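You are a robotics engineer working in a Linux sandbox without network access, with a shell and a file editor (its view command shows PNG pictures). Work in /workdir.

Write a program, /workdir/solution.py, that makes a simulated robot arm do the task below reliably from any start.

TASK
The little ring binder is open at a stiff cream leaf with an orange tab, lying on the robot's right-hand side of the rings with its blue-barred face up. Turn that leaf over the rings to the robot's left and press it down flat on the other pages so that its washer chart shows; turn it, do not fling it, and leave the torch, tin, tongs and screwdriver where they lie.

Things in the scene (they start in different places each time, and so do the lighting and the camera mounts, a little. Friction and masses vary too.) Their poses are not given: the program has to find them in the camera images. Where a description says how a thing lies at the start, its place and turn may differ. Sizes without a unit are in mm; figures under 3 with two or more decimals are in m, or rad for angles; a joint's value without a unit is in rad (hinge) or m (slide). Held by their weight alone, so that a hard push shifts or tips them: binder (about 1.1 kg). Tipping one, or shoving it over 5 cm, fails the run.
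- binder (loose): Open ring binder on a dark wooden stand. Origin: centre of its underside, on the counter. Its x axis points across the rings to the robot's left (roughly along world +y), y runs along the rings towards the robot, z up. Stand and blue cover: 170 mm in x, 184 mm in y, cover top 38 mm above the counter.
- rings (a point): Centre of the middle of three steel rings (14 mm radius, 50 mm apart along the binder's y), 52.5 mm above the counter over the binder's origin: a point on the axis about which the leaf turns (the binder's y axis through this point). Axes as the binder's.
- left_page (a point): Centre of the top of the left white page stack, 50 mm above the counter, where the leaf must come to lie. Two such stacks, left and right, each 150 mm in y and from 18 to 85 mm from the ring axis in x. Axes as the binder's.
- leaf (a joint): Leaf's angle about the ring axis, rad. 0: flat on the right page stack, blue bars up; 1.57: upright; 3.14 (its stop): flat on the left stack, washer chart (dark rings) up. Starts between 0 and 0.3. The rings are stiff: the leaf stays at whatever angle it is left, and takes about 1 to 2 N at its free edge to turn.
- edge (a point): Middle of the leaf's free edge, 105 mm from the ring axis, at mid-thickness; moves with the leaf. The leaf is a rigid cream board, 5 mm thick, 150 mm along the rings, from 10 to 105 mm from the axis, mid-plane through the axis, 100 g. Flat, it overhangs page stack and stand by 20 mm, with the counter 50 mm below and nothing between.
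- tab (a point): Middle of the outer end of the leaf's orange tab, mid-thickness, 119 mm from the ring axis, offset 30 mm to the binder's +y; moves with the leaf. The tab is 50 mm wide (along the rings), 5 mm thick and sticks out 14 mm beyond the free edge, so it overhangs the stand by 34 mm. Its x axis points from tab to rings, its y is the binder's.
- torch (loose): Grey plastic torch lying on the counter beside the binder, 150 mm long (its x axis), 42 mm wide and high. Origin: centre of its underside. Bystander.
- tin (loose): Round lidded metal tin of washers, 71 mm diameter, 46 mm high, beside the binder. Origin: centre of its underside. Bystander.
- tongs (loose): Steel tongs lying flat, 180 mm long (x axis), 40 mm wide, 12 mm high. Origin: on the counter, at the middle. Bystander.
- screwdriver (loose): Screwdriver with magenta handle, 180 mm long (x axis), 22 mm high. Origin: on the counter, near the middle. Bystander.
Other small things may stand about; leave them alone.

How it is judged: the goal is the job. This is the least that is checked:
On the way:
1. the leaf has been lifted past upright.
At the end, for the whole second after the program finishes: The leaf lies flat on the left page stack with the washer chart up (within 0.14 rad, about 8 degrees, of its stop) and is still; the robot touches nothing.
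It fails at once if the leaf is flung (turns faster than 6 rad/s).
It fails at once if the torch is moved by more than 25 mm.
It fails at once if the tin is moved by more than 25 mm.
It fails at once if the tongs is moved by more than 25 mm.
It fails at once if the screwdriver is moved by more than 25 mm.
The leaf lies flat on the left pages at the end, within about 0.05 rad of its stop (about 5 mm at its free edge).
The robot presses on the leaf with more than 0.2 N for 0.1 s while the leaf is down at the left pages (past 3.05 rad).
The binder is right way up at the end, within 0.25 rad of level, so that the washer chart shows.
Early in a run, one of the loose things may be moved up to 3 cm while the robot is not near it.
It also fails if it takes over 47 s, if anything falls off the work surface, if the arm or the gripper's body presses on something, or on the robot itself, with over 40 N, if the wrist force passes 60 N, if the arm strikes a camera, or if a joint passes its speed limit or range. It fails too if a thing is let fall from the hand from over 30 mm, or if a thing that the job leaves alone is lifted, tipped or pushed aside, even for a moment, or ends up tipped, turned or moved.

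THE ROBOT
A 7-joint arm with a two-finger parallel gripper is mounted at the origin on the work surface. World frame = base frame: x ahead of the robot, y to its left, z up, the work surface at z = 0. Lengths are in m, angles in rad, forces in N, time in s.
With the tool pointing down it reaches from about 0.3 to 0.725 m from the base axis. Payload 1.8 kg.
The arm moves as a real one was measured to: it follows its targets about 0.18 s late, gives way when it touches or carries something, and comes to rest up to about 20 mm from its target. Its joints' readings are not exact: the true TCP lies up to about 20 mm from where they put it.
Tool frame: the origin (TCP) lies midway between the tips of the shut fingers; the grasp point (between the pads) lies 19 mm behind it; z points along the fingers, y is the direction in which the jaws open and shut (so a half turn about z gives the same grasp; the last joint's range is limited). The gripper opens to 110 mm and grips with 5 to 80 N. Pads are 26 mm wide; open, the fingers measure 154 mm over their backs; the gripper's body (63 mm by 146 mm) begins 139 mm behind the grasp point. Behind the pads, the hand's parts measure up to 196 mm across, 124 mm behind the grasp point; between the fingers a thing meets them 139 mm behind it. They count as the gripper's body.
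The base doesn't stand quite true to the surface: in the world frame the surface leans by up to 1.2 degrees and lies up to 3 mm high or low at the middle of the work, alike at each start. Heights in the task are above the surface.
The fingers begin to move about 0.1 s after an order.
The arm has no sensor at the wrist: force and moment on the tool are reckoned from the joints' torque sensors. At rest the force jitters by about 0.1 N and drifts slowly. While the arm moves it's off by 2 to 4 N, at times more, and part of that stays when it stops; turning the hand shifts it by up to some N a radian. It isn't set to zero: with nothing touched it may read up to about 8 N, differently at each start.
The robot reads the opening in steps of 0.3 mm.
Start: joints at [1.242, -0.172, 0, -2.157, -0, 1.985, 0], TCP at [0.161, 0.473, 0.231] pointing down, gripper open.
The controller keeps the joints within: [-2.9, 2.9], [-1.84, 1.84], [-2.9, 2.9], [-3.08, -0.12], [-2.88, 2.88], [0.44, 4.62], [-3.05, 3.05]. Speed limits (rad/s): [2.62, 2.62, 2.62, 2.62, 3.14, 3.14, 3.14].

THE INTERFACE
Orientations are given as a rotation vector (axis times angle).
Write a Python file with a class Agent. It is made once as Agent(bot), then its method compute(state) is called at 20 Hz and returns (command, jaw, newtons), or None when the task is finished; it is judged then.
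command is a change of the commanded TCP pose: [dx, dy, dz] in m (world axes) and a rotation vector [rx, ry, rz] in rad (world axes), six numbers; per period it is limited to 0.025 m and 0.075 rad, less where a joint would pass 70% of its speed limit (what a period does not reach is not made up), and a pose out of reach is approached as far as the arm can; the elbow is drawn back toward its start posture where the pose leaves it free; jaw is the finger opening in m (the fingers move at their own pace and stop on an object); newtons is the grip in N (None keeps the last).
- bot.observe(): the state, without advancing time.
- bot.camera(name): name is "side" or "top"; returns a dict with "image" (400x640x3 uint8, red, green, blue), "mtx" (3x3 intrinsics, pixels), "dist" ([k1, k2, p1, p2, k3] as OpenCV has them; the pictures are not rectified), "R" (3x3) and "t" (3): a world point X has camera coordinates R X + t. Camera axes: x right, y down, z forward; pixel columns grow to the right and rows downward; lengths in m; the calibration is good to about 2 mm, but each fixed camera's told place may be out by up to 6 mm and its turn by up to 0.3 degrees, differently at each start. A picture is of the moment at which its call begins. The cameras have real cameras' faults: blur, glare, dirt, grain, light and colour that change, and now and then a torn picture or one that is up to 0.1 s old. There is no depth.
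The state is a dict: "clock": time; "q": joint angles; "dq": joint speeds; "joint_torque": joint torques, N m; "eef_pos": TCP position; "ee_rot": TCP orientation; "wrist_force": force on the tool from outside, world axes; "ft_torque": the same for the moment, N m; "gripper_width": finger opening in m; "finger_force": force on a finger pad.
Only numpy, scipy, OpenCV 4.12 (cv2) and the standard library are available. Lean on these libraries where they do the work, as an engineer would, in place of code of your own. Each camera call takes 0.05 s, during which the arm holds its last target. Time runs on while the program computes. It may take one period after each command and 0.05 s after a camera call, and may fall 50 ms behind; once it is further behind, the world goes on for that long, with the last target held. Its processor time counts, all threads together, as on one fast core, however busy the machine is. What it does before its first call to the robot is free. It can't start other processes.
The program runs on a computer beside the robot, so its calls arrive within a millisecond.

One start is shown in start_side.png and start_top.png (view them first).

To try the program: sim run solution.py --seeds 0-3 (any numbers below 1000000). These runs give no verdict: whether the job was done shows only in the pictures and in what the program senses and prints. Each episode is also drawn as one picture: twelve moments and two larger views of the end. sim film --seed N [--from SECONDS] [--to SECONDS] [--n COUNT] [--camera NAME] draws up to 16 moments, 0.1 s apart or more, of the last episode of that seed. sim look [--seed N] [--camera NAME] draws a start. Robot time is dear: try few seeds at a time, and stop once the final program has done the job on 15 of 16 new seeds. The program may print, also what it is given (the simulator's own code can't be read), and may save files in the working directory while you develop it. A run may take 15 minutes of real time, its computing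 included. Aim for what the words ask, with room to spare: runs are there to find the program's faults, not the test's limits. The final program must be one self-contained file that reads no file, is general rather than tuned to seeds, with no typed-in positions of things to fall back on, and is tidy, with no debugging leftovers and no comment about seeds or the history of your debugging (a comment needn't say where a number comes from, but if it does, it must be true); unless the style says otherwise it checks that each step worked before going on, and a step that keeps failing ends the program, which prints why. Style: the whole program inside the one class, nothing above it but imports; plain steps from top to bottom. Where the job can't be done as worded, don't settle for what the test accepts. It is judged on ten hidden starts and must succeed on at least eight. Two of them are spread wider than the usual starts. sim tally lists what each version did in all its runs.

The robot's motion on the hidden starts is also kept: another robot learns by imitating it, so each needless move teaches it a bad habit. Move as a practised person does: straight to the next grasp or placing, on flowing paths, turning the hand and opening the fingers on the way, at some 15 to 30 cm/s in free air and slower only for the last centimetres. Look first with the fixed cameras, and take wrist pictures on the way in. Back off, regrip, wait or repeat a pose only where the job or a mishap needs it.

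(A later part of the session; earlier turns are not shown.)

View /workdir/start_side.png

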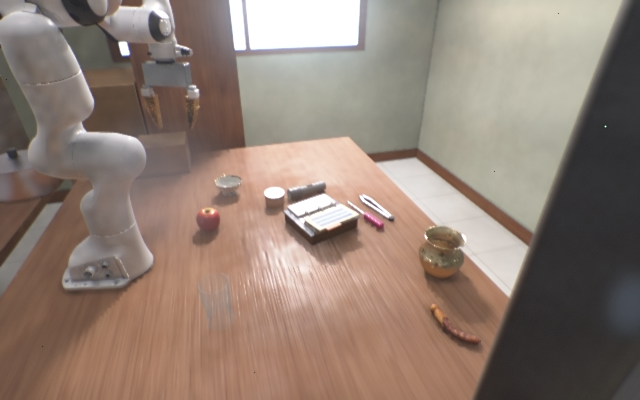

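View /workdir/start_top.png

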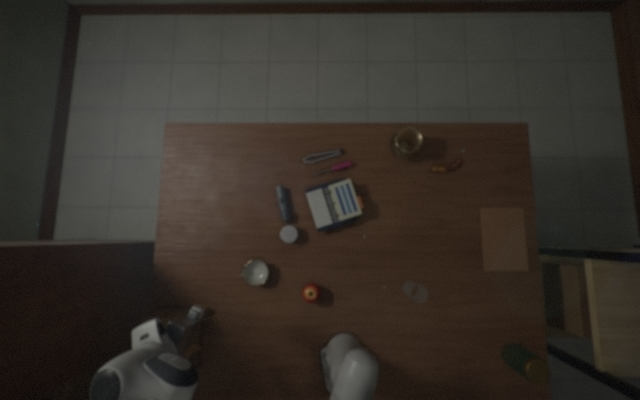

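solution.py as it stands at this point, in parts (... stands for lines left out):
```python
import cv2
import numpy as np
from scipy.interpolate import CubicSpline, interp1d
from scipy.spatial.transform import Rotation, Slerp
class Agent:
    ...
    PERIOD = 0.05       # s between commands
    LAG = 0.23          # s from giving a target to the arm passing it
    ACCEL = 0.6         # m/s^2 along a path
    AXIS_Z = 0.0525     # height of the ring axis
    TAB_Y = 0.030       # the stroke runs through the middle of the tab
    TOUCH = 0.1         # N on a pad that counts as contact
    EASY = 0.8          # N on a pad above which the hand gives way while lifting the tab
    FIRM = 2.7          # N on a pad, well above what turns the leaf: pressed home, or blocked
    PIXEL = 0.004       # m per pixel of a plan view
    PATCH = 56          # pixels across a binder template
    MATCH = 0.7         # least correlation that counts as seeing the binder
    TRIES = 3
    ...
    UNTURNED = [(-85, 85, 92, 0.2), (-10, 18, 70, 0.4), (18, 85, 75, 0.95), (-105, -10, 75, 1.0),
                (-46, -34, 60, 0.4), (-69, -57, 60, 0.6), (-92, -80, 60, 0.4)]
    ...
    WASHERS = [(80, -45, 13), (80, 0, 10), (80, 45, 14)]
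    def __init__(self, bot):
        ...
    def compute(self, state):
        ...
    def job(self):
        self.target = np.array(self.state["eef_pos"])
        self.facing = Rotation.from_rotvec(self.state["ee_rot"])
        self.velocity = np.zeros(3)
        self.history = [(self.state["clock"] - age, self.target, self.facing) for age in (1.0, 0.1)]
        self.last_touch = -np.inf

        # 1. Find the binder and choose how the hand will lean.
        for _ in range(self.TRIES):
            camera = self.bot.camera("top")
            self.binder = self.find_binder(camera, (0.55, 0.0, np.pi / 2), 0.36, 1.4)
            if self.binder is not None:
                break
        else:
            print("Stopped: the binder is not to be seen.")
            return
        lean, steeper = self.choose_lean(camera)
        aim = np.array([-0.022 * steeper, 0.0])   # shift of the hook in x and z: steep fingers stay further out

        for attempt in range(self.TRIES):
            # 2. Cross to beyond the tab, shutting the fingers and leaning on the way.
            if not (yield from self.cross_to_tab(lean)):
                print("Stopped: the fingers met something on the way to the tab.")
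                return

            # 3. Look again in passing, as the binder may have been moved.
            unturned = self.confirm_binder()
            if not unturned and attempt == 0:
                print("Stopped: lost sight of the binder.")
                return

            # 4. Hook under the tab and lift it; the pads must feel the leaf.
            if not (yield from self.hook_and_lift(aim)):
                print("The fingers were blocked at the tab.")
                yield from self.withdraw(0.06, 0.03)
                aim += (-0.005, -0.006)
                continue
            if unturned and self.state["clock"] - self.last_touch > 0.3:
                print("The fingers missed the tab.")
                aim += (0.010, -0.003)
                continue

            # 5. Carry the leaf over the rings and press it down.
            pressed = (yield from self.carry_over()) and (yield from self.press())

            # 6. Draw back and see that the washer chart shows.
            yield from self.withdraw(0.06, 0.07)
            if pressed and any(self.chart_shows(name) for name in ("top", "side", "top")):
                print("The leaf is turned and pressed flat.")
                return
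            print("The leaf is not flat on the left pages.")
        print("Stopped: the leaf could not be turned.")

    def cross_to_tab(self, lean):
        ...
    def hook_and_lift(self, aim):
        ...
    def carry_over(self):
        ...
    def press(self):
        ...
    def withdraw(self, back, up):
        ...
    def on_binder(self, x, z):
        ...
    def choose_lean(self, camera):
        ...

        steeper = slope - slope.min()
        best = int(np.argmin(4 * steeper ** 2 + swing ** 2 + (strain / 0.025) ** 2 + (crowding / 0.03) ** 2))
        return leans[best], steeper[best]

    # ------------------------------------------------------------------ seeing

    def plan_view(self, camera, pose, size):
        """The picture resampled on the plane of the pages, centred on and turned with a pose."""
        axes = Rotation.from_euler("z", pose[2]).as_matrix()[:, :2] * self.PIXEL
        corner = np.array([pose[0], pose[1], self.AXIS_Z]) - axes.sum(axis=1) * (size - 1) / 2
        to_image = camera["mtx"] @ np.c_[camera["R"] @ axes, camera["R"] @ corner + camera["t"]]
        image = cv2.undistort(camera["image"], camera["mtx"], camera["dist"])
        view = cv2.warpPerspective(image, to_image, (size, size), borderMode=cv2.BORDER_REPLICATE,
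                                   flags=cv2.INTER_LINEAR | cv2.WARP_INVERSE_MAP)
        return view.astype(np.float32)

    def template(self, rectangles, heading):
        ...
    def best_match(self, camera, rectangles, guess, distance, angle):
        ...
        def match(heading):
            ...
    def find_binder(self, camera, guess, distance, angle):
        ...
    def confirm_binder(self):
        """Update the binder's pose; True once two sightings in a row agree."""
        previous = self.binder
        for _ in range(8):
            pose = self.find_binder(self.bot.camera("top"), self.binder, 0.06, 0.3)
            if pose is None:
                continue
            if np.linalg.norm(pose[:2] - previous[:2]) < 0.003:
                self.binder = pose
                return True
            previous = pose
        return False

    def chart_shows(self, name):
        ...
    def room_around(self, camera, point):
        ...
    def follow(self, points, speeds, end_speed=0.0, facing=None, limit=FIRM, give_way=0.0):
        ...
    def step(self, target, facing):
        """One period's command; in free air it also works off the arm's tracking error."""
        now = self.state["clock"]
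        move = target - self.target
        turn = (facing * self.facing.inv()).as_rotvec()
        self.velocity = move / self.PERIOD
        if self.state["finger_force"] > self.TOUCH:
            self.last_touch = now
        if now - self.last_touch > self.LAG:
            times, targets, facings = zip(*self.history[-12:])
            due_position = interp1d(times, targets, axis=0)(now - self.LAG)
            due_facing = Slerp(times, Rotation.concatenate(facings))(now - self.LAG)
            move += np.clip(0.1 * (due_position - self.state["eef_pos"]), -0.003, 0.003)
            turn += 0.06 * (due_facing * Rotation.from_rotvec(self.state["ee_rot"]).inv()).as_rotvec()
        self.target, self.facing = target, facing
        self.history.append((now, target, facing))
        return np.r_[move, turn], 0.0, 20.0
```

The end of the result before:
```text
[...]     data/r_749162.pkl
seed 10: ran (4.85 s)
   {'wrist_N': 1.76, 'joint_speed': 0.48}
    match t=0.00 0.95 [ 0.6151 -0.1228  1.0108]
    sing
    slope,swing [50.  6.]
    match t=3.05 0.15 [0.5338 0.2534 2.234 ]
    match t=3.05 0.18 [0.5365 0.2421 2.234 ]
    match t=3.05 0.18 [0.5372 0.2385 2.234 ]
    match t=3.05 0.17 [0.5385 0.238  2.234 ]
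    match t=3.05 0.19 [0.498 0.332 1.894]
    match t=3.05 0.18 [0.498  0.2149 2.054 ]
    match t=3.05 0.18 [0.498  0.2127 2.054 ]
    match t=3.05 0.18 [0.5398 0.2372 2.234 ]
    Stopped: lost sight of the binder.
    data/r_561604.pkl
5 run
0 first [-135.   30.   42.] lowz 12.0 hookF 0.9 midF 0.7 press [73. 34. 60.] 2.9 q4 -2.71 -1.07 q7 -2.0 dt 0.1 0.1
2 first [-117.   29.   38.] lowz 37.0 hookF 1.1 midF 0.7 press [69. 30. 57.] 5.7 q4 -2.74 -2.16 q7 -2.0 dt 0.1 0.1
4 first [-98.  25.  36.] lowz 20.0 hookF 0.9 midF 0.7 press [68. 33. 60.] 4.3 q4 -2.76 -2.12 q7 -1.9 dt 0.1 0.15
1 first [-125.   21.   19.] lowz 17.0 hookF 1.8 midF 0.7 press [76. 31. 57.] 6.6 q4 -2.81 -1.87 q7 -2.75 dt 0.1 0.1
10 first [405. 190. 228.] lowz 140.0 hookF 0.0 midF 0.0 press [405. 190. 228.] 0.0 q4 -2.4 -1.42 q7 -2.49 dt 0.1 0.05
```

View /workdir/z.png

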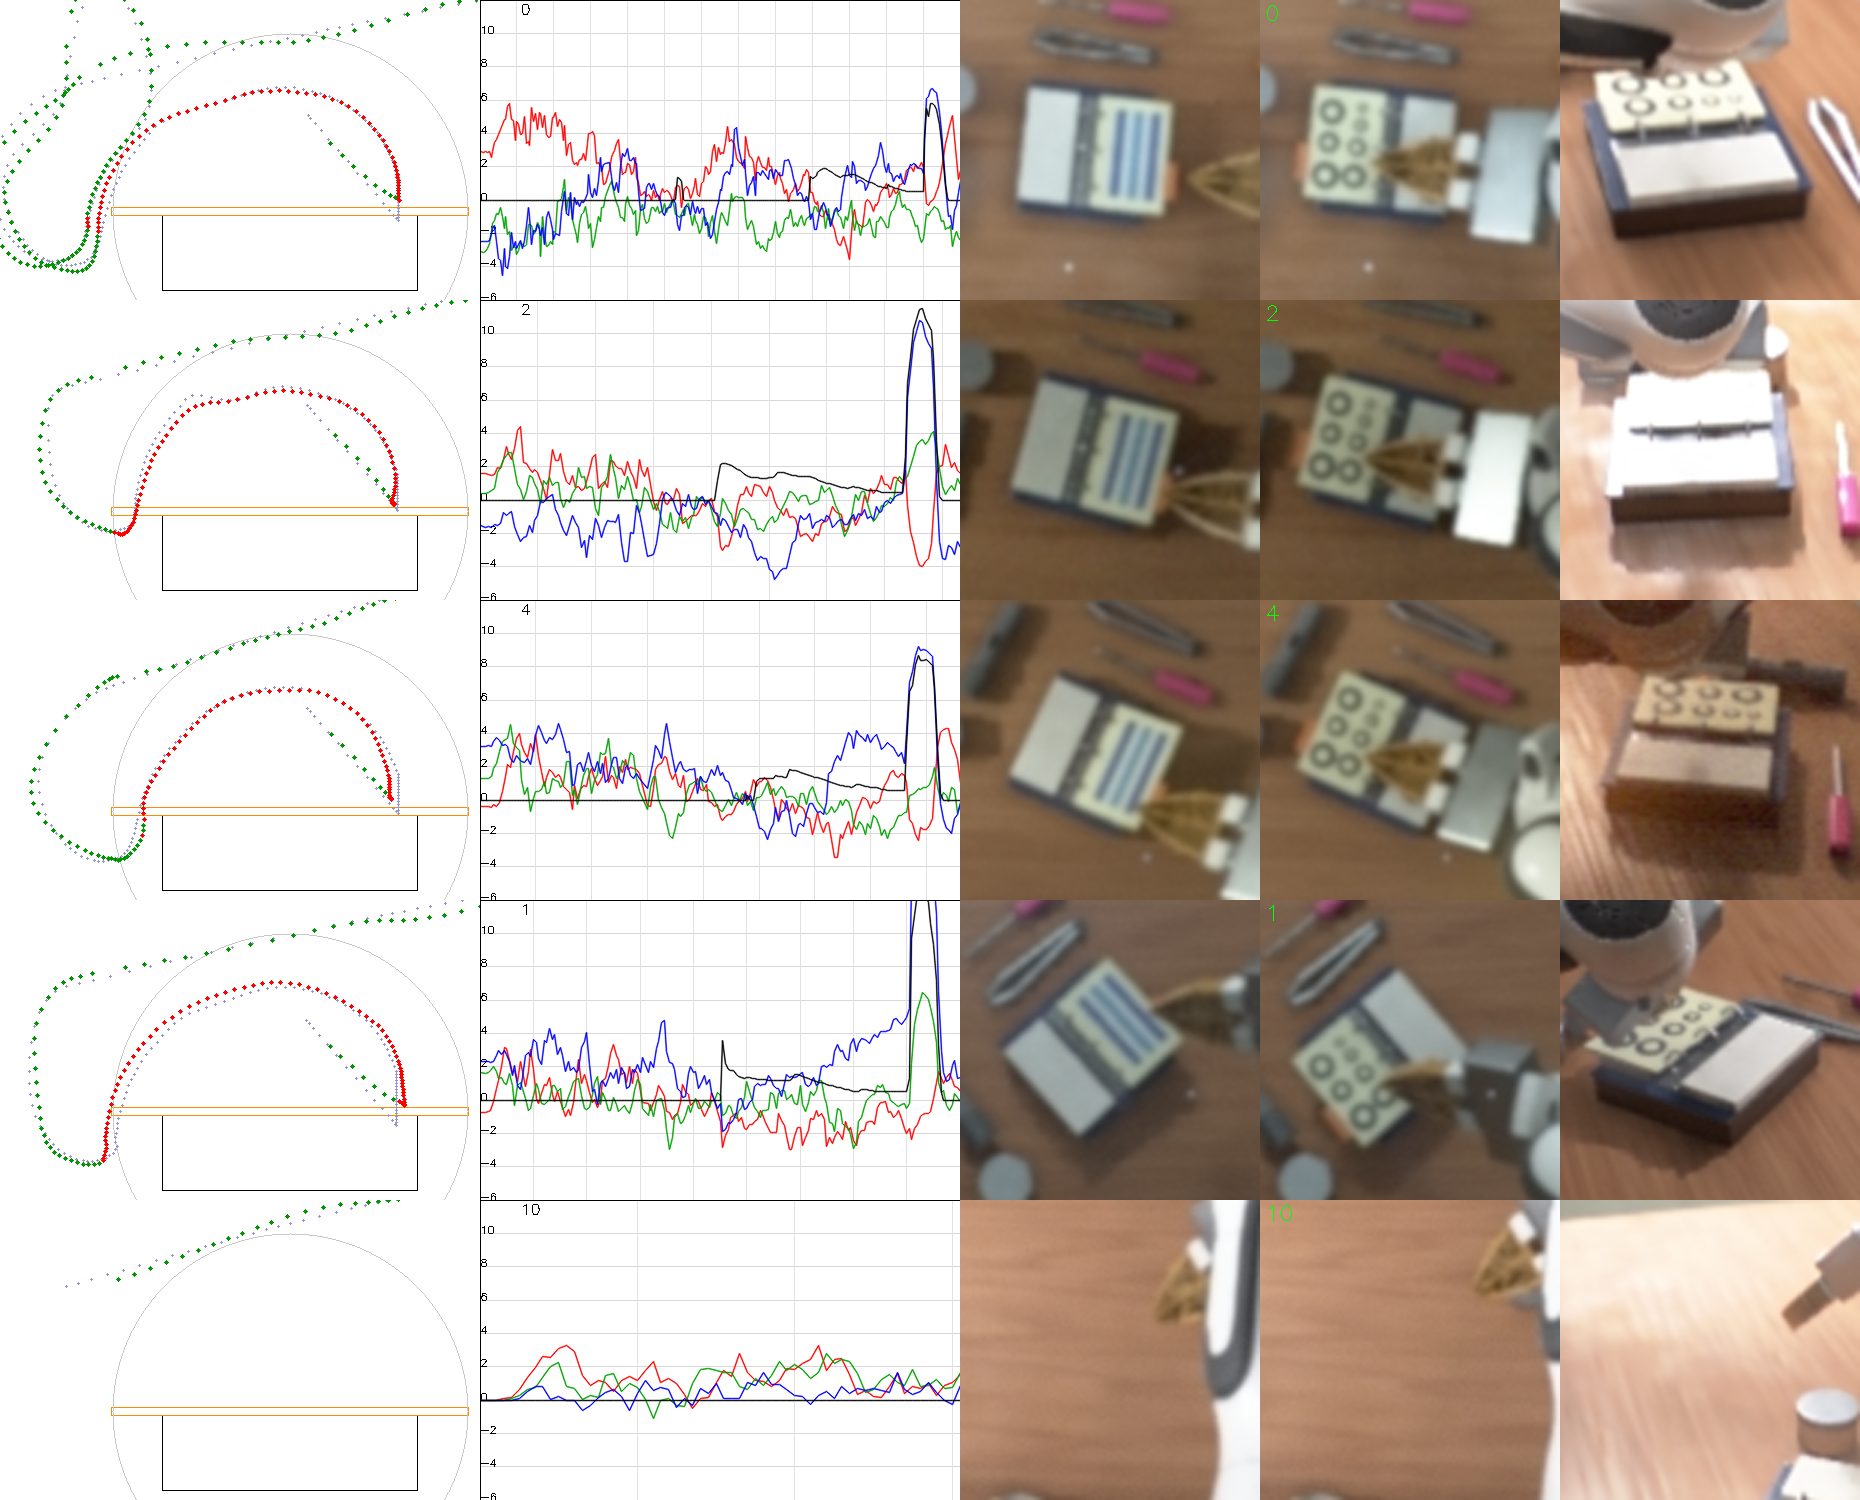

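```bash
cd /workdir; python3 - <<'E'
s=open('solution.py').read()
def rep(a,b):
    global s
    assert s.count(a)==1,a
    s=s.replace(a,b)
s=s.replace("self.bot.camera(","self.look(")
rep("    def plan_view(",'''    def look(self, name):
        camera = self.bot.camera(name)
        self.state = self.bot.observe()
        return camera

    def plan_view(''')
rep("            due_position = interp1d(times, targets, axis=0)(now - self.LAG)","            then = np.clip(now - self.LAG, times[0], times[-1])\n            due_position = interp1d(times, targets, axis=0)(then)")
rep("(facings))(now - self.LAG)","(facings))(then)")
rep("""                print("Stopped: lost sight of the binder.")
                return
""","""                yield from self.withdraw(0.04, 0.0)     # the hand may be hiding it
                unturned = self.confirm_binder()
                if not unturned:
                    print("Stopped: lost sight of the binder.")
                    return
""")
rep("        aim = np.array([-0.022 * steeper, 0.0])   # shift of the hook in x and z: steep fingers stay further out","        aim = np.array([-0.022 * steeper, 0.0])     # the hook's shift in x, z: steep fingers stay out")
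rep("                aim += (0.010, -0.003)","                aim += (0.012, 0.0)")
open('solution.py','w').write(s)
E
sed -i 's/    def camera(s,n):/    def observe(s): return s.b.observe()\n&/' wrap.txt; cat solution.py; sim run solution.py --seeds 100-107 | sed 's/peaks.*limit)://'
```

```text
import cv2
import numpy as np
from scipy.interpolate import CubicSpline, interp1d
from scipy.spatial.transform import Rotation, Slerp


class Agent:
    """Turns the binder's leaf in one stroke of the shut, leaning fingers.

    The fingertips hook under the tab, carry the leaf round the rings and press it down.
    Binder coordinates: x across the rings to the robot's left, y along them towards the
    robot, z up from the counter. A binder pose is (world x, world y, heading of its x axis).
    """

    PERIOD = 0.05       # s between commands
    LAG = 0.23          # s from giving a target to the arm passing it
    ACCEL = 0.6         # m/s^2 along a path
    AXIS_Z = 0.0525     # height of the ring axis
    TAB_Y = 0.030       # the stroke runs through the middle of the tab
    TOUCH = 0.1         # N on a pad that counts as contact
    EASY = 0.8          # N on a pad above which the hand gives way while lifting the tab
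    FIRM = 2.7          # N on a pad, well above what turns the leaf: pressed home, or blocked
    PIXEL = 0.004       # m per pixel of a plan view
    PATCH = 56          # pixels across a binder template
    MATCH = 0.7         # least correlation that counts as seeing the binder
    TRIES = 3

    # The binder from above, as rectangles (x from, x to, half length in y) in mm and brightness.
    UNTURNED = [(-85, 85, 92, 0.2), (-10, 18, 70, 0.4), (18, 85, 75, 0.95), (-105, -10, 75, 1.0),
                (-46, -34, 60, 0.4), (-69, -57, 60, 0.6), (-92, -80, 60, 0.4)]
    # The outer row of the washer chart when it lies on the left: (x, y, radius) in mm.
    WASHERS = [(80, -45, 13), (80, 0, 10), (80, 45, 14)]

    def __init__(self, bot):
        cv2.setNumThreads(1)
        self.bot = bot
        self.steps = self.job()

    def compute(self, state):
        self.state = state
        return next(self.steps, None)

    # ------------------------------------------------------------------ the job

    def job(self):
        self.target = np.array(self.state["eef_pos"])
        self.facing = Rotation.from_rotvec(self.state["ee_rot"])
        self.velocity = np.zeros(3)
        self.history = [(self.state["clock"] - age, self.target, self.facing) for age in (1.0, 0.1)]
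        self.last_touch = -np.inf

        # 1. Find the binder and choose how the hand will lean.
        for _ in range(self.TRIES):
            camera = self.look("top")
            self.binder = self.find_binder(camera, (0.55, 0.0, np.pi / 2), 0.36, 1.4)
            if self.binder is not None:
                break
        else:
            print("Stopped: the binder is not to be seen.")
            return
        lean, steeper = self.choose_lean(camera)
        aim = np.array([-0.022 * steeper, 0.0])     # the hook's shift in x, z: steep fingers stay out

        for attempt in range(self.TRIES):
            # 2. Cross to beyond the tab, shutting the fingers and leaning on the way.
            if not (yield from self.cross_to_tab(lean)):
                print("Stopped: the fingers met something on the way to the tab.")
                return

            # 3. Look again in passing, as the binder may have been moved.
            unturned = self.confirm_binder()
            if not unturned and attempt == 0:
                yield from self.withdraw(0.04, 0.0)     # the hand may be hiding it
                unturned = self.confirm_binder()
                if not unturned:
                    print("Stopped: lost sight of the binder.")
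                    return

            # 4. Hook under the tab and lift it; the pads must feel the leaf.
            if not (yield from self.hook_and_lift(aim)):
                print("The fingers were blocked at the tab.")
                yield from self.withdraw(0.06, 0.03)
                aim += (-0.005, -0.006)
                continue
            if unturned and self.state["clock"] - self.last_touch > 0.3:
                print("The fingers missed the tab.")
                aim += (0.012, 0.0)
                continue

            # 5. Carry the leaf over the rings and press it down.
            pressed = (yield from self.carry_over()) and (yield from self.press())

            # 6. Draw back and see that the washer chart shows.
            yield from self.withdraw(0.06, 0.07)
            if pressed and any(self.chart_shows(name) for name in ("top", "side", "top")):
                print("The leaf is turned and pressed flat.")
                return
            print("The leaf is not flat on the left pages.")
        print("Stopped: the leaf could not be turned.")

    def cross_to_tab(self, lean):
        end = self.on_binder(-0.150, 0.135)
        middle = (self.target + end) / 2
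        middle[2] = 0.205   # clears even an upright leaf

        # Pass wider of the base the more the wrist leans in towards it.
        radius = np.linalg.norm(middle[:2])
        outward = middle[:2] / radius
        middle[:2] = outward * max(radius, 0.37 + 0.13 * lean.apply([0, 0, 1])[:2] @ outward)

        # A short crossing is made slower, to leave the joints time for the lean.
        speed = np.clip(np.linalg.norm(end - self.target) / 2.5, 0.18, 0.29)
        return (yield from self.follow([middle, end], [speed, speed], end_speed=0.12, facing=lean))

    def hook_and_lift(self, aim):
        hook = [(-0.166, 0.085), (-0.156, 0.038), (-0.132, 0.020), (-0.112, 0.023),
                (-0.102, 0.046), (-0.090, 0.080), (-0.068, 0.108)]
        points = [self.on_binder(x, z) for x, z in hook + aim]
        speeds = [0.18, 0.15, 0.09, 0.06, 0.06, 0.09, 0.11]
        away = self.on_binder(-1, 0) - self.on_binder(0, 0)
        return (yield from self.follow(points, speeds, end_speed=0.11, give_way=away))

    def carry_over(self):
        angles, radii = np.linspace(1.05, 2.80, 6), np.linspace(0.085, 0.076, 6)
        points = [self.on_binder(-r * np.cos(a), self.AXIS_Z + r * np.sin(a)) for a, r in zip(angles, radii)]
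        return (yield from self.follow(points, [0.12, 0.12, 0.12, 0.12, 0.11, 0.08], end_speed=0.04))

    def press(self):
        """Push down until the pads feel the pages; True if they do so at the pages' height."""
        while self.state["finger_force"] < self.FIRM and self.target[2] > self.AXIS_Z - 0.04:
            yield self.step(self.target - [0, 0, 0.04 * self.PERIOD], self.facing)
        for _ in range(4):
            yield self.step(self.target, self.facing)
        low = self.state["eef_pos"][2] < self.AXIS_Z + 0.035
        return low and self.state["finger_force"] > 0.7 * self.FIRM

    def withdraw(self, back, up):
        """Draw the fingers back to the robot's right and up."""
        self.velocity = np.zeros(3)
        end = self.target + self.on_binder(-back, up) - self.on_binder(0, 0)
        yield from self.follow([end], [0.2], limit=np.inf)

    # ------------------------------------------------------------------ geometry

    def on_binder(self, x, z):
        """World position of a point in the plane of the stroke."""
        turn = Rotation.from_euler("z", self.binder[2])
        return turn.apply([x, self.TAB_Y, z]) + [*self.binder[:2], 0]

    def choose_lean(self, camera):
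        """Hand orientation, low and square to the tab as far as reach and clutter allow.

        Also returns how much steeper (rad) than preferred the fingers then stand.
        """
        slope, swing = np.radians(np.mgrid[40:63:2, -36:46:3].reshape(2, -1))
        leans = (Rotation.from_euler("z", self.binder[2])
                 * Rotation.from_euler("YX", np.c_[np.pi / 2 + slope, swing])
                 * Rotation.from_euler("z", np.pi))
        tip = self.on_binder(-0.150, 0.025)

        # The elbow is comfortable while the wrist is 0.34 to 0.65 m from the shoulder.
        shoulder = leans.inv().apply([0, 0, 0.333] - tip)
        reach = np.hypot(shoulder[:, 2] + 0.348, np.linalg.norm(shoulder[:, :2], axis=1) - 0.088)
        strain = np.abs(reach - np.clip(reach, 0.34, 0.65))

        # The low corners of the hand keep their distance from whatever stands about.
        room = self.room_around(camera, tip)
        crowding = np.zeros(len(leans))
        for corner in [(-0.03, y, -z) for y in (-0.073, 0, 0.073) for z in (0.14, 0.19)]:
            column, row = (leans.apply(corner)[:, :2] / self.PIXEL + len(room) / 2).astype(int).T
            crowding = np.maximum(crowding, 0.035 - room[row, column])

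        steeper = slope - slope.min()
        best = int(np.argmin(4 * steeper ** 2 + swing ** 2 + (strain / 0.025) ** 2 + (crowding / 0.03) ** 2))
        return leans[best], steeper[best]

    # ------------------------------------------------------------------ seeing

    def look(self, name):
        camera = self.bot.camera(name)
        self.state = self.bot.observe()
        return camera

    def plan_view(self, camera, pose, size):
        """The picture resampled on the plane of the pages, centred on and turned with a pose."""
        axes = Rotation.from_euler("z", pose[2]).as_matrix()[:, :2] * self.PIXEL
        corner = np.array([pose[0], pose[1], self.AXIS_Z]) - axes.sum(axis=1) * (size - 1) / 2
        to_image = camera["mtx"] @ np.c_[camera["R"] @ axes, camera["R"] @ corner + camera["t"]]
        image = cv2.undistort(camera["image"], camera["mtx"], camera["dist"])
        view = cv2.warpPerspective(image, to_image, (size, size), borderMode=cv2.BORDER_REPLICATE,
                                   flags=cv2.INTER_LINEAR | cv2.WARP_INVERSE_MAP)
        return view.astype(np.float32)

    def template(self, rectangles, heading):
        """Plan view of a set of rectangles lying on the counter."""
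        fine = 4
        image = np.full((self.PATCH * fine,) * 2, 0.4, np.float32)
        turn = Rotation.from_euler("z", heading).as_matrix()[:2, :2]
        for x0, x1, y, brightness in rectangles:
            corners = np.array([[x0, -y], [x1, -y], [x1, y], [x0, y]]) @ turn.T / 1000
            corners = corners / self.PIXEL * fine + (len(image) - 1) / 2
            cv2.fillConvexPoly(image, corners.round().astype(np.int32), brightness)
        image = cv2.resize(image, (self.PATCH,) * 2, interpolation=cv2.INTER_AREA)
        return cv2.GaussianBlur(image, (0, 0), 1.0)

    def best_match(self, camera, rectangles, guess, distance, angle):
        """Score and pose of the best template match within a distance and angle of a guess."""
        margin = round(distance / self.PIXEL)
        view = self.plan_view(camera, (*guess[:2], 0), self.PATCH + 2 * margin).mean(axis=2)

        def match(heading):
            return cv2.matchTemplate(view, self.template(rectangles, heading), cv2.TM_CCOEFF_NORMED)

        heading = guess[2]
        for span, spacing in ((angle, 0.1), (0.06, 0.02)):
            headings = heading + np.arange(-span, span + spacing / 2, spacing)
            heading = max(headings, key=lambda h: match(h).max())
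        scores = match(heading)
        _, score, _, peak = cv2.minMaxLoc(scores)
        near = cv2.getRectSubPix(scores, (3, 3), peak)
        before, after = near[[1, 0], [0, 1]], near[[1, 2], [2, 1]]
        peak = peak + (after - before) / (2 * (2 * score - before - after) + 1e-6)
        return score, np.r_[guess[:2] + (peak - margin) * self.PIXEL, heading]

    def find_binder(self, camera, guess, distance, angle):
        score, pose = self.best_match(camera, self.UNTURNED, guess, distance, angle)
        return pose if score > self.MATCH else None

    def confirm_binder(self):
        """Update the binder's pose; True once two sightings in a row agree."""
        previous = self.binder
        for _ in range(8):
            pose = self.find_binder(self.look("top"), self.binder, 0.06, 0.3)
            if pose is None:
                continue
            if np.linalg.norm(pose[:2] - previous[:2]) < 0.003:
                self.binder = pose
                return True
            previous = pose
        return False

    def chart_shows(self, name):
        """True if the named camera sees the outer row of washers over the left pages."""
        size, play = 64, 5
        view = self.plan_view(self.look(name), self.binder, size).mean(axis=2)
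        y, x = (np.mgrid[:size, :size] - (size - 1) / 2) * self.PIXEL * 1000
        chart = -sum(np.exp(-((np.hypot(x - cx, y - cy) - r) / 6) ** 2) for cx, cy, r in self.WASHERS)
        centre = ((size - 1) / 2 + self.WASHERS[1][0] / 1000 / self.PIXEL, (size - 1) / 2)
        row = cv2.getRectSubPix(chart.astype(np.float32), (10, 32), centre)
        around = cv2.getRectSubPix(view, (10 + 2 * play, 32 + 2 * play), centre)
        return cv2.matchTemplate(around, row, cv2.TM_CCOEFF_NORMED).max() > 0.55

    def room_around(self, camera, point):
        """Plan of the distance (m) to the nearest thing coloured unlike the counter."""
        view = cv2.GaussianBlur(self.plan_view(camera, (*point[:2], 0), 140), (0, 0), 1.2) + 5
        warmth = np.clip(100 + 100 * np.log(view[..., 0] / view[..., 2]), 0, 255).astype(np.uint8)
        things = (cv2.absdiff(warmth, cv2.medianBlur(warmth, 51)) > 13).astype(np.uint8)
        things = cv2.morphologyEx(things, cv2.MORPH_OPEN, np.ones((7, 7), np.uint8))
        outside, inside = (cv2.distanceTransform(m, cv2.DIST_L2, 5) for m in (1 - things, things))
        return (outside - inside) * self.PIXEL

    # ------------------------------------------------------------------ moving

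    def follow(self, points, speeds, end_speed=0.0, facing=None, limit=FIRM, give_way=0.0):
        """Flow on through the points at up to their speeds; False if the pads' force passes limit.

        The hand turns to facing on the way, and yields a few mm along give_way if resisted.
        """
        points = np.vstack([self.target, points])
        knots = np.r_[0, np.cumsum(np.linalg.norm(np.diff(points, axis=0), axis=1))]
        speed = np.linalg.norm(self.velocity)
        start = (1, self.velocity / speed) if speed > 0.05 else "natural"
        path = CubicSpline(knots, points, bc_type=(start, "natural"))
        turn = Slerp([0, 1], Rotation.concatenate([self.facing, self.facing if facing is None else facing]))
        next_speeds = np.r_[speeds[1:], end_speed]
        done = given = 0.0
        while knots[-1] - done > max(end_speed * self.PERIOD / 2, 0.001):
            leg = np.searchsorted(knots, done, side="right") - 1
            braking = np.sqrt(next_speeds[leg:] ** 2 + 2 * self.ACCEL * (knots[leg + 1:] - done))
            speed = min(speed + self.ACCEL * self.PERIOD, speeds[leg], braking.min())
            if np.abs(self.state["dq"]).max() > 1.2:    # ease off while a joint runs fast
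                speed *= 0.8
            done += speed * self.PERIOD
            if self.state["finger_force"] > limit:
                return False
            given = min(given + 0.003 * max(self.state["finger_force"] - self.EASY, 0), 0.007)
            yield self.step(path(done) + given * give_way, turn(np.sin(np.pi / 2 * done / knots[-1]) ** 2))
        return True

    def step(self, target, facing):
        """One period's command; in free air it also works off the arm's tracking error."""
        now = self.state["clock"]
        move = target - self.target
        turn = (facing * self.facing.inv()).as_rotvec()
        self.velocity = move / self.PERIOD
        if self.state["finger_force"] > self.TOUCH:
            self.last_touch = now
        if now - self.last_touch > self.LAG:
            times, targets, facings = zip(*self.history[-12:])
            then = np.clip(now - self.LAG, times[0], times[-1])
            due_position = interp1d(times, targets, axis=0)(then)
            due_facing = Slerp(times, Rotation.concatenate(facings))(then)
            move += np.clip(0.1 * (due_position - self.state["eef_pos"]), -0.003, 0.003)
            turn += 0.06 * (due_facing * Rotation.from_rotvec(self.state["ee_rot"]).inv()).as_rotvec()
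        self.target, self.facing = target, facing
        self.history.append((now, target, facing))
        return np.r_[move, turn], 0.0, 20.0
seed 100: ran (10.0 s)
   {'wrist_N': 9.06, 'joint_speed': 0.33}
  printed:
    The leaf is turned and pressed flat.
seed 101: ran (10.6 s)
   {'wrist_N': 6.58, 'joint_speed': 0.51}
  printed:
    The leaf is turned and pressed flat.
seed 102: ran (9.75 s)
   {'wrist_N': 7.71, 'joint_speed': 0.37}
  printed:
    The leaf is turned and pressed flat.
seed 103: ran (10.35 s)
   {'wrist_N': 8.28, 'joint_speed': 0.51}
  printed:
    The leaf is turned and pressed flat.
seed 104: ran (10.1 s)
   {'wrist_N': 9.22, 'joint_speed': 0.54}
  printed:
    The leaf is turned and pressed flat.
seed 105: ran (10.1 s)
   {'wrist_N': 7.03, 'joint_speed': 0.55}
  printed:
    The leaf is turned and pressed flat.
seed 106: ran (10.85 s)
   {'wrist_N': 6.78, 'joint_speed': 0.49}
  printed:
    The leaf is turned and pressed flat.
seed 107: ran (10.6 s)
   {'wrist_N': 6.24, 'joint_speed': 0.51}
  printed:
    The leaf is turned and pressed flat.
seed 100 drawn, picture: /workdir/pics/film_47_100.png
seed 101 drawn, picture: /workdir/pics/film_47_101.png
seed 102 drawn, picture: /workdir/pics/film_47_102.png
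seed 103 drawn, picture: /workdir/pics/film_47_103.png
seed 104 drawn, picture: /workdir/pics/film_47_104.png
seed 105 drawn, picture: /workdir/pics/film_47_105.png
seed 106 drawn, picture: /workdir/pics/film_47_106.png
seed 107 drawn, picture: /workdir/pics/film_47_107.png
8 run
```

```bash
cd /workdir; sim run solution.py --seeds 108-115 | sed 's/peaks.*limit)://' | grep -v -e drawn -e printed; python3 - <<'E'
import cv2,glob,numpy as np
for nm,rg in (('t',range(100,108)),('s',range(108,116))):
    A=[]
    for k in rg:
        im=cv2.imread(sorted(glob.glob(f'pics/film_*_{k}.png'))[-1])
        a=cv2.resize(im[60:210,50:250],(300,225),interpolation=2);b=cv2.resize(im[510:660,950:1150],(300,225),interpolation=2)
        c=cv2.resize(im[830:1040,750:1030],(600,450),interpolation=2);cv2.putText(c,str(k),(5,25),0,.8,(0,255,0),2)
        A.append(np.hstack([np.vstack([a,b]),c]))
    cv2.imwrite(nm+'.png',np.vstack([np.hstack(A[i:i+2]) for i in range(0,8,2)]))
E
sim film --seed 104 --from 2.5 --to 9 --n 16 --camera top; sim tally | tail -8
```

View /workdir/t.png

View /workdir/s.png

```text
seed 108: ran (10.2 s)
   {'wrist_N': 7.91, 'joint_speed': 0.55}
    The leaf is turned and pressed flat.
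seed 109: ran (9.85 s)
   {'wrist_N': 8.89, 'joint_speed': 0.39}
    The leaf is turned and pressed flat.
seed 110: ran (10.3 s)
   {'wrist_N': 7.38, 'joint_speed': 0.59}
    The leaf is turned and pressed flat.
seed 111: ran (10.4 s)
   {'wrist_N': 6.93, 'joint_speed': 0.5}
    The leaf is turned and pressed flat.
seed 112: ran (9.9 s)
   {'wrist_N': 10.33, 'joint_speed': 0.41}
    The leaf is turned and pressed flat.
seed 113: ran (10.65 s)
   {'wrist_N': 7.38, 'joint_speed': 0.47}
    The leaf is turned and pressed flat.
seed 114: ran (10.6 s)
   {'wrist_N': 7.04, 'joint_speed': 0.49}
    The leaf is turned and pressed flat.
seed 115: ran (10.25 s)
   {'wrist_N': 7.55, 'joint_speed': 0.51}
    The leaf is turned and pressed flat.
8 run
picture: /workdir/pics/part_0_104.png
version 1, probe.py: 16 runs, on seeds 0-15; peak wrist force 0 N, highest fall 0 mm, largest shift of a thing to be left alone 0 mm
version 2, probe2.py: 4 runs, on seeds 0-3; peak wrist force 20 N, highest fall 0 mm, largest shift of a thing to be left alone 0 mm
version 3, dev.py: 4 runs, on seeds 0-3; peak wrist force 10 N, highest fall 0 mm, largest shift of a thing to be left alone 0 mm
version 4, dev.py: 10 runs, on seeds 1,4-12; peak wrist force 10 N, highest fall 0 mm, largest shift of a thing to be left alone 0 mm
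version 5, dev.py: 5 runs, on seeds 0-2,4,10; peak wrist force 14 N, highest fall 0 mm, largest shift of a thing to be left alone 0 mm
version 6, solution.py as it stands: 16 runs, on seeds 100-115; peak wrist force 10 N, highest fall 0 mm, largest shift of a thing to be left alone 0 mm
```

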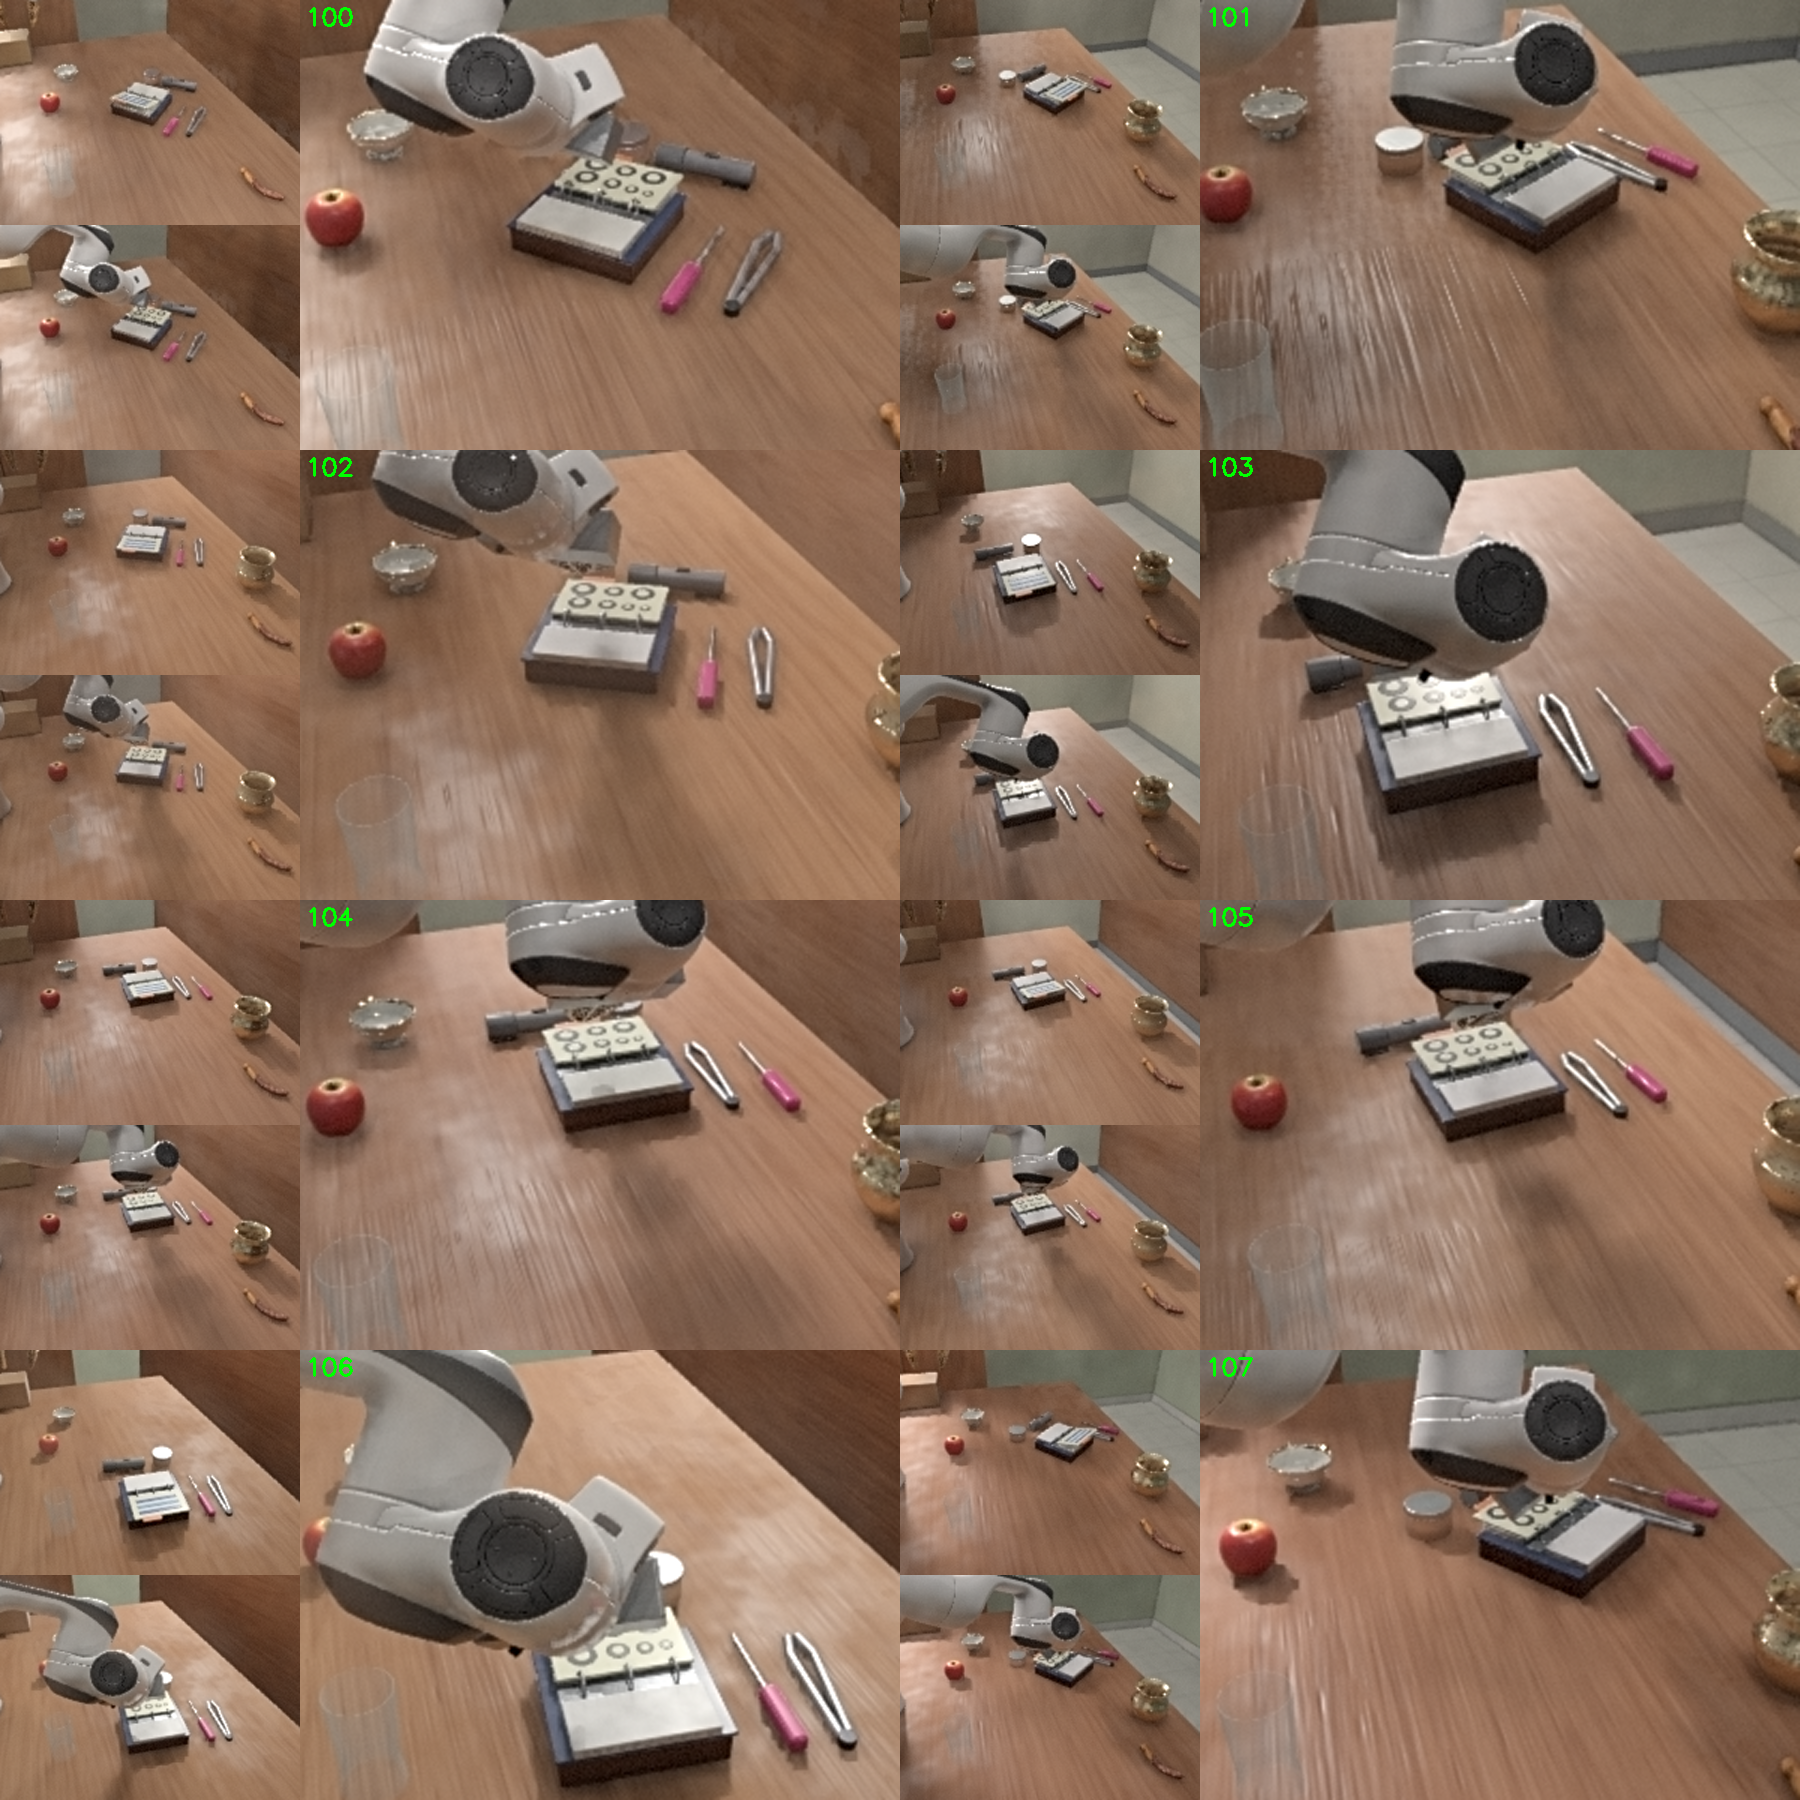

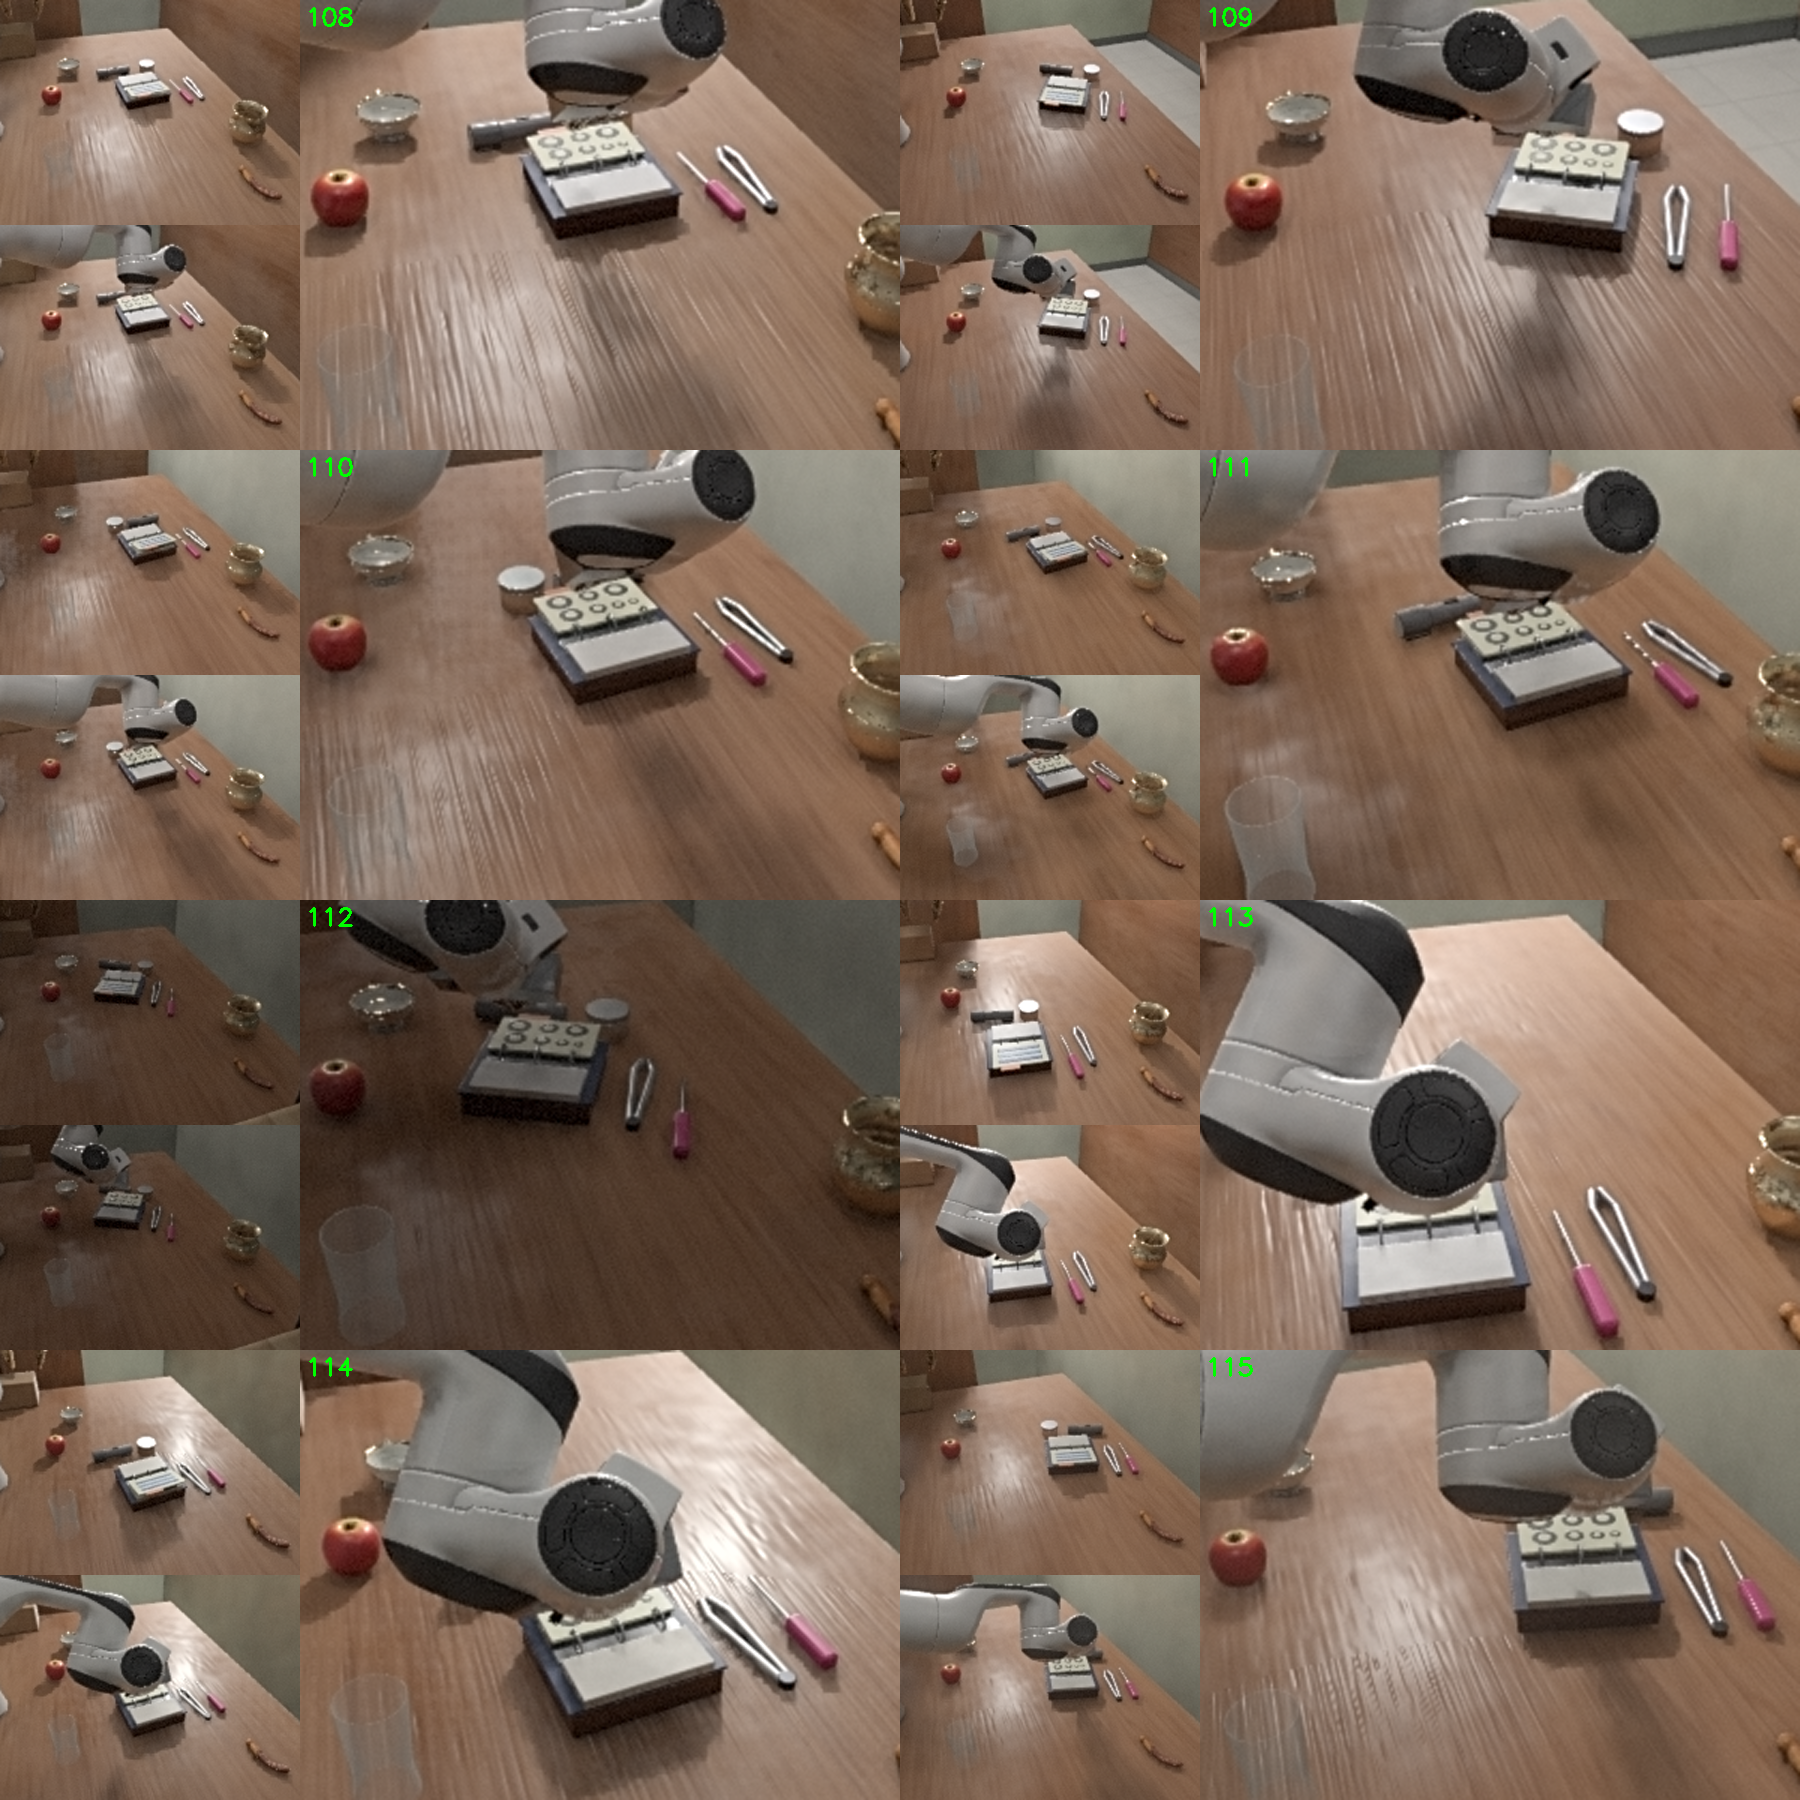

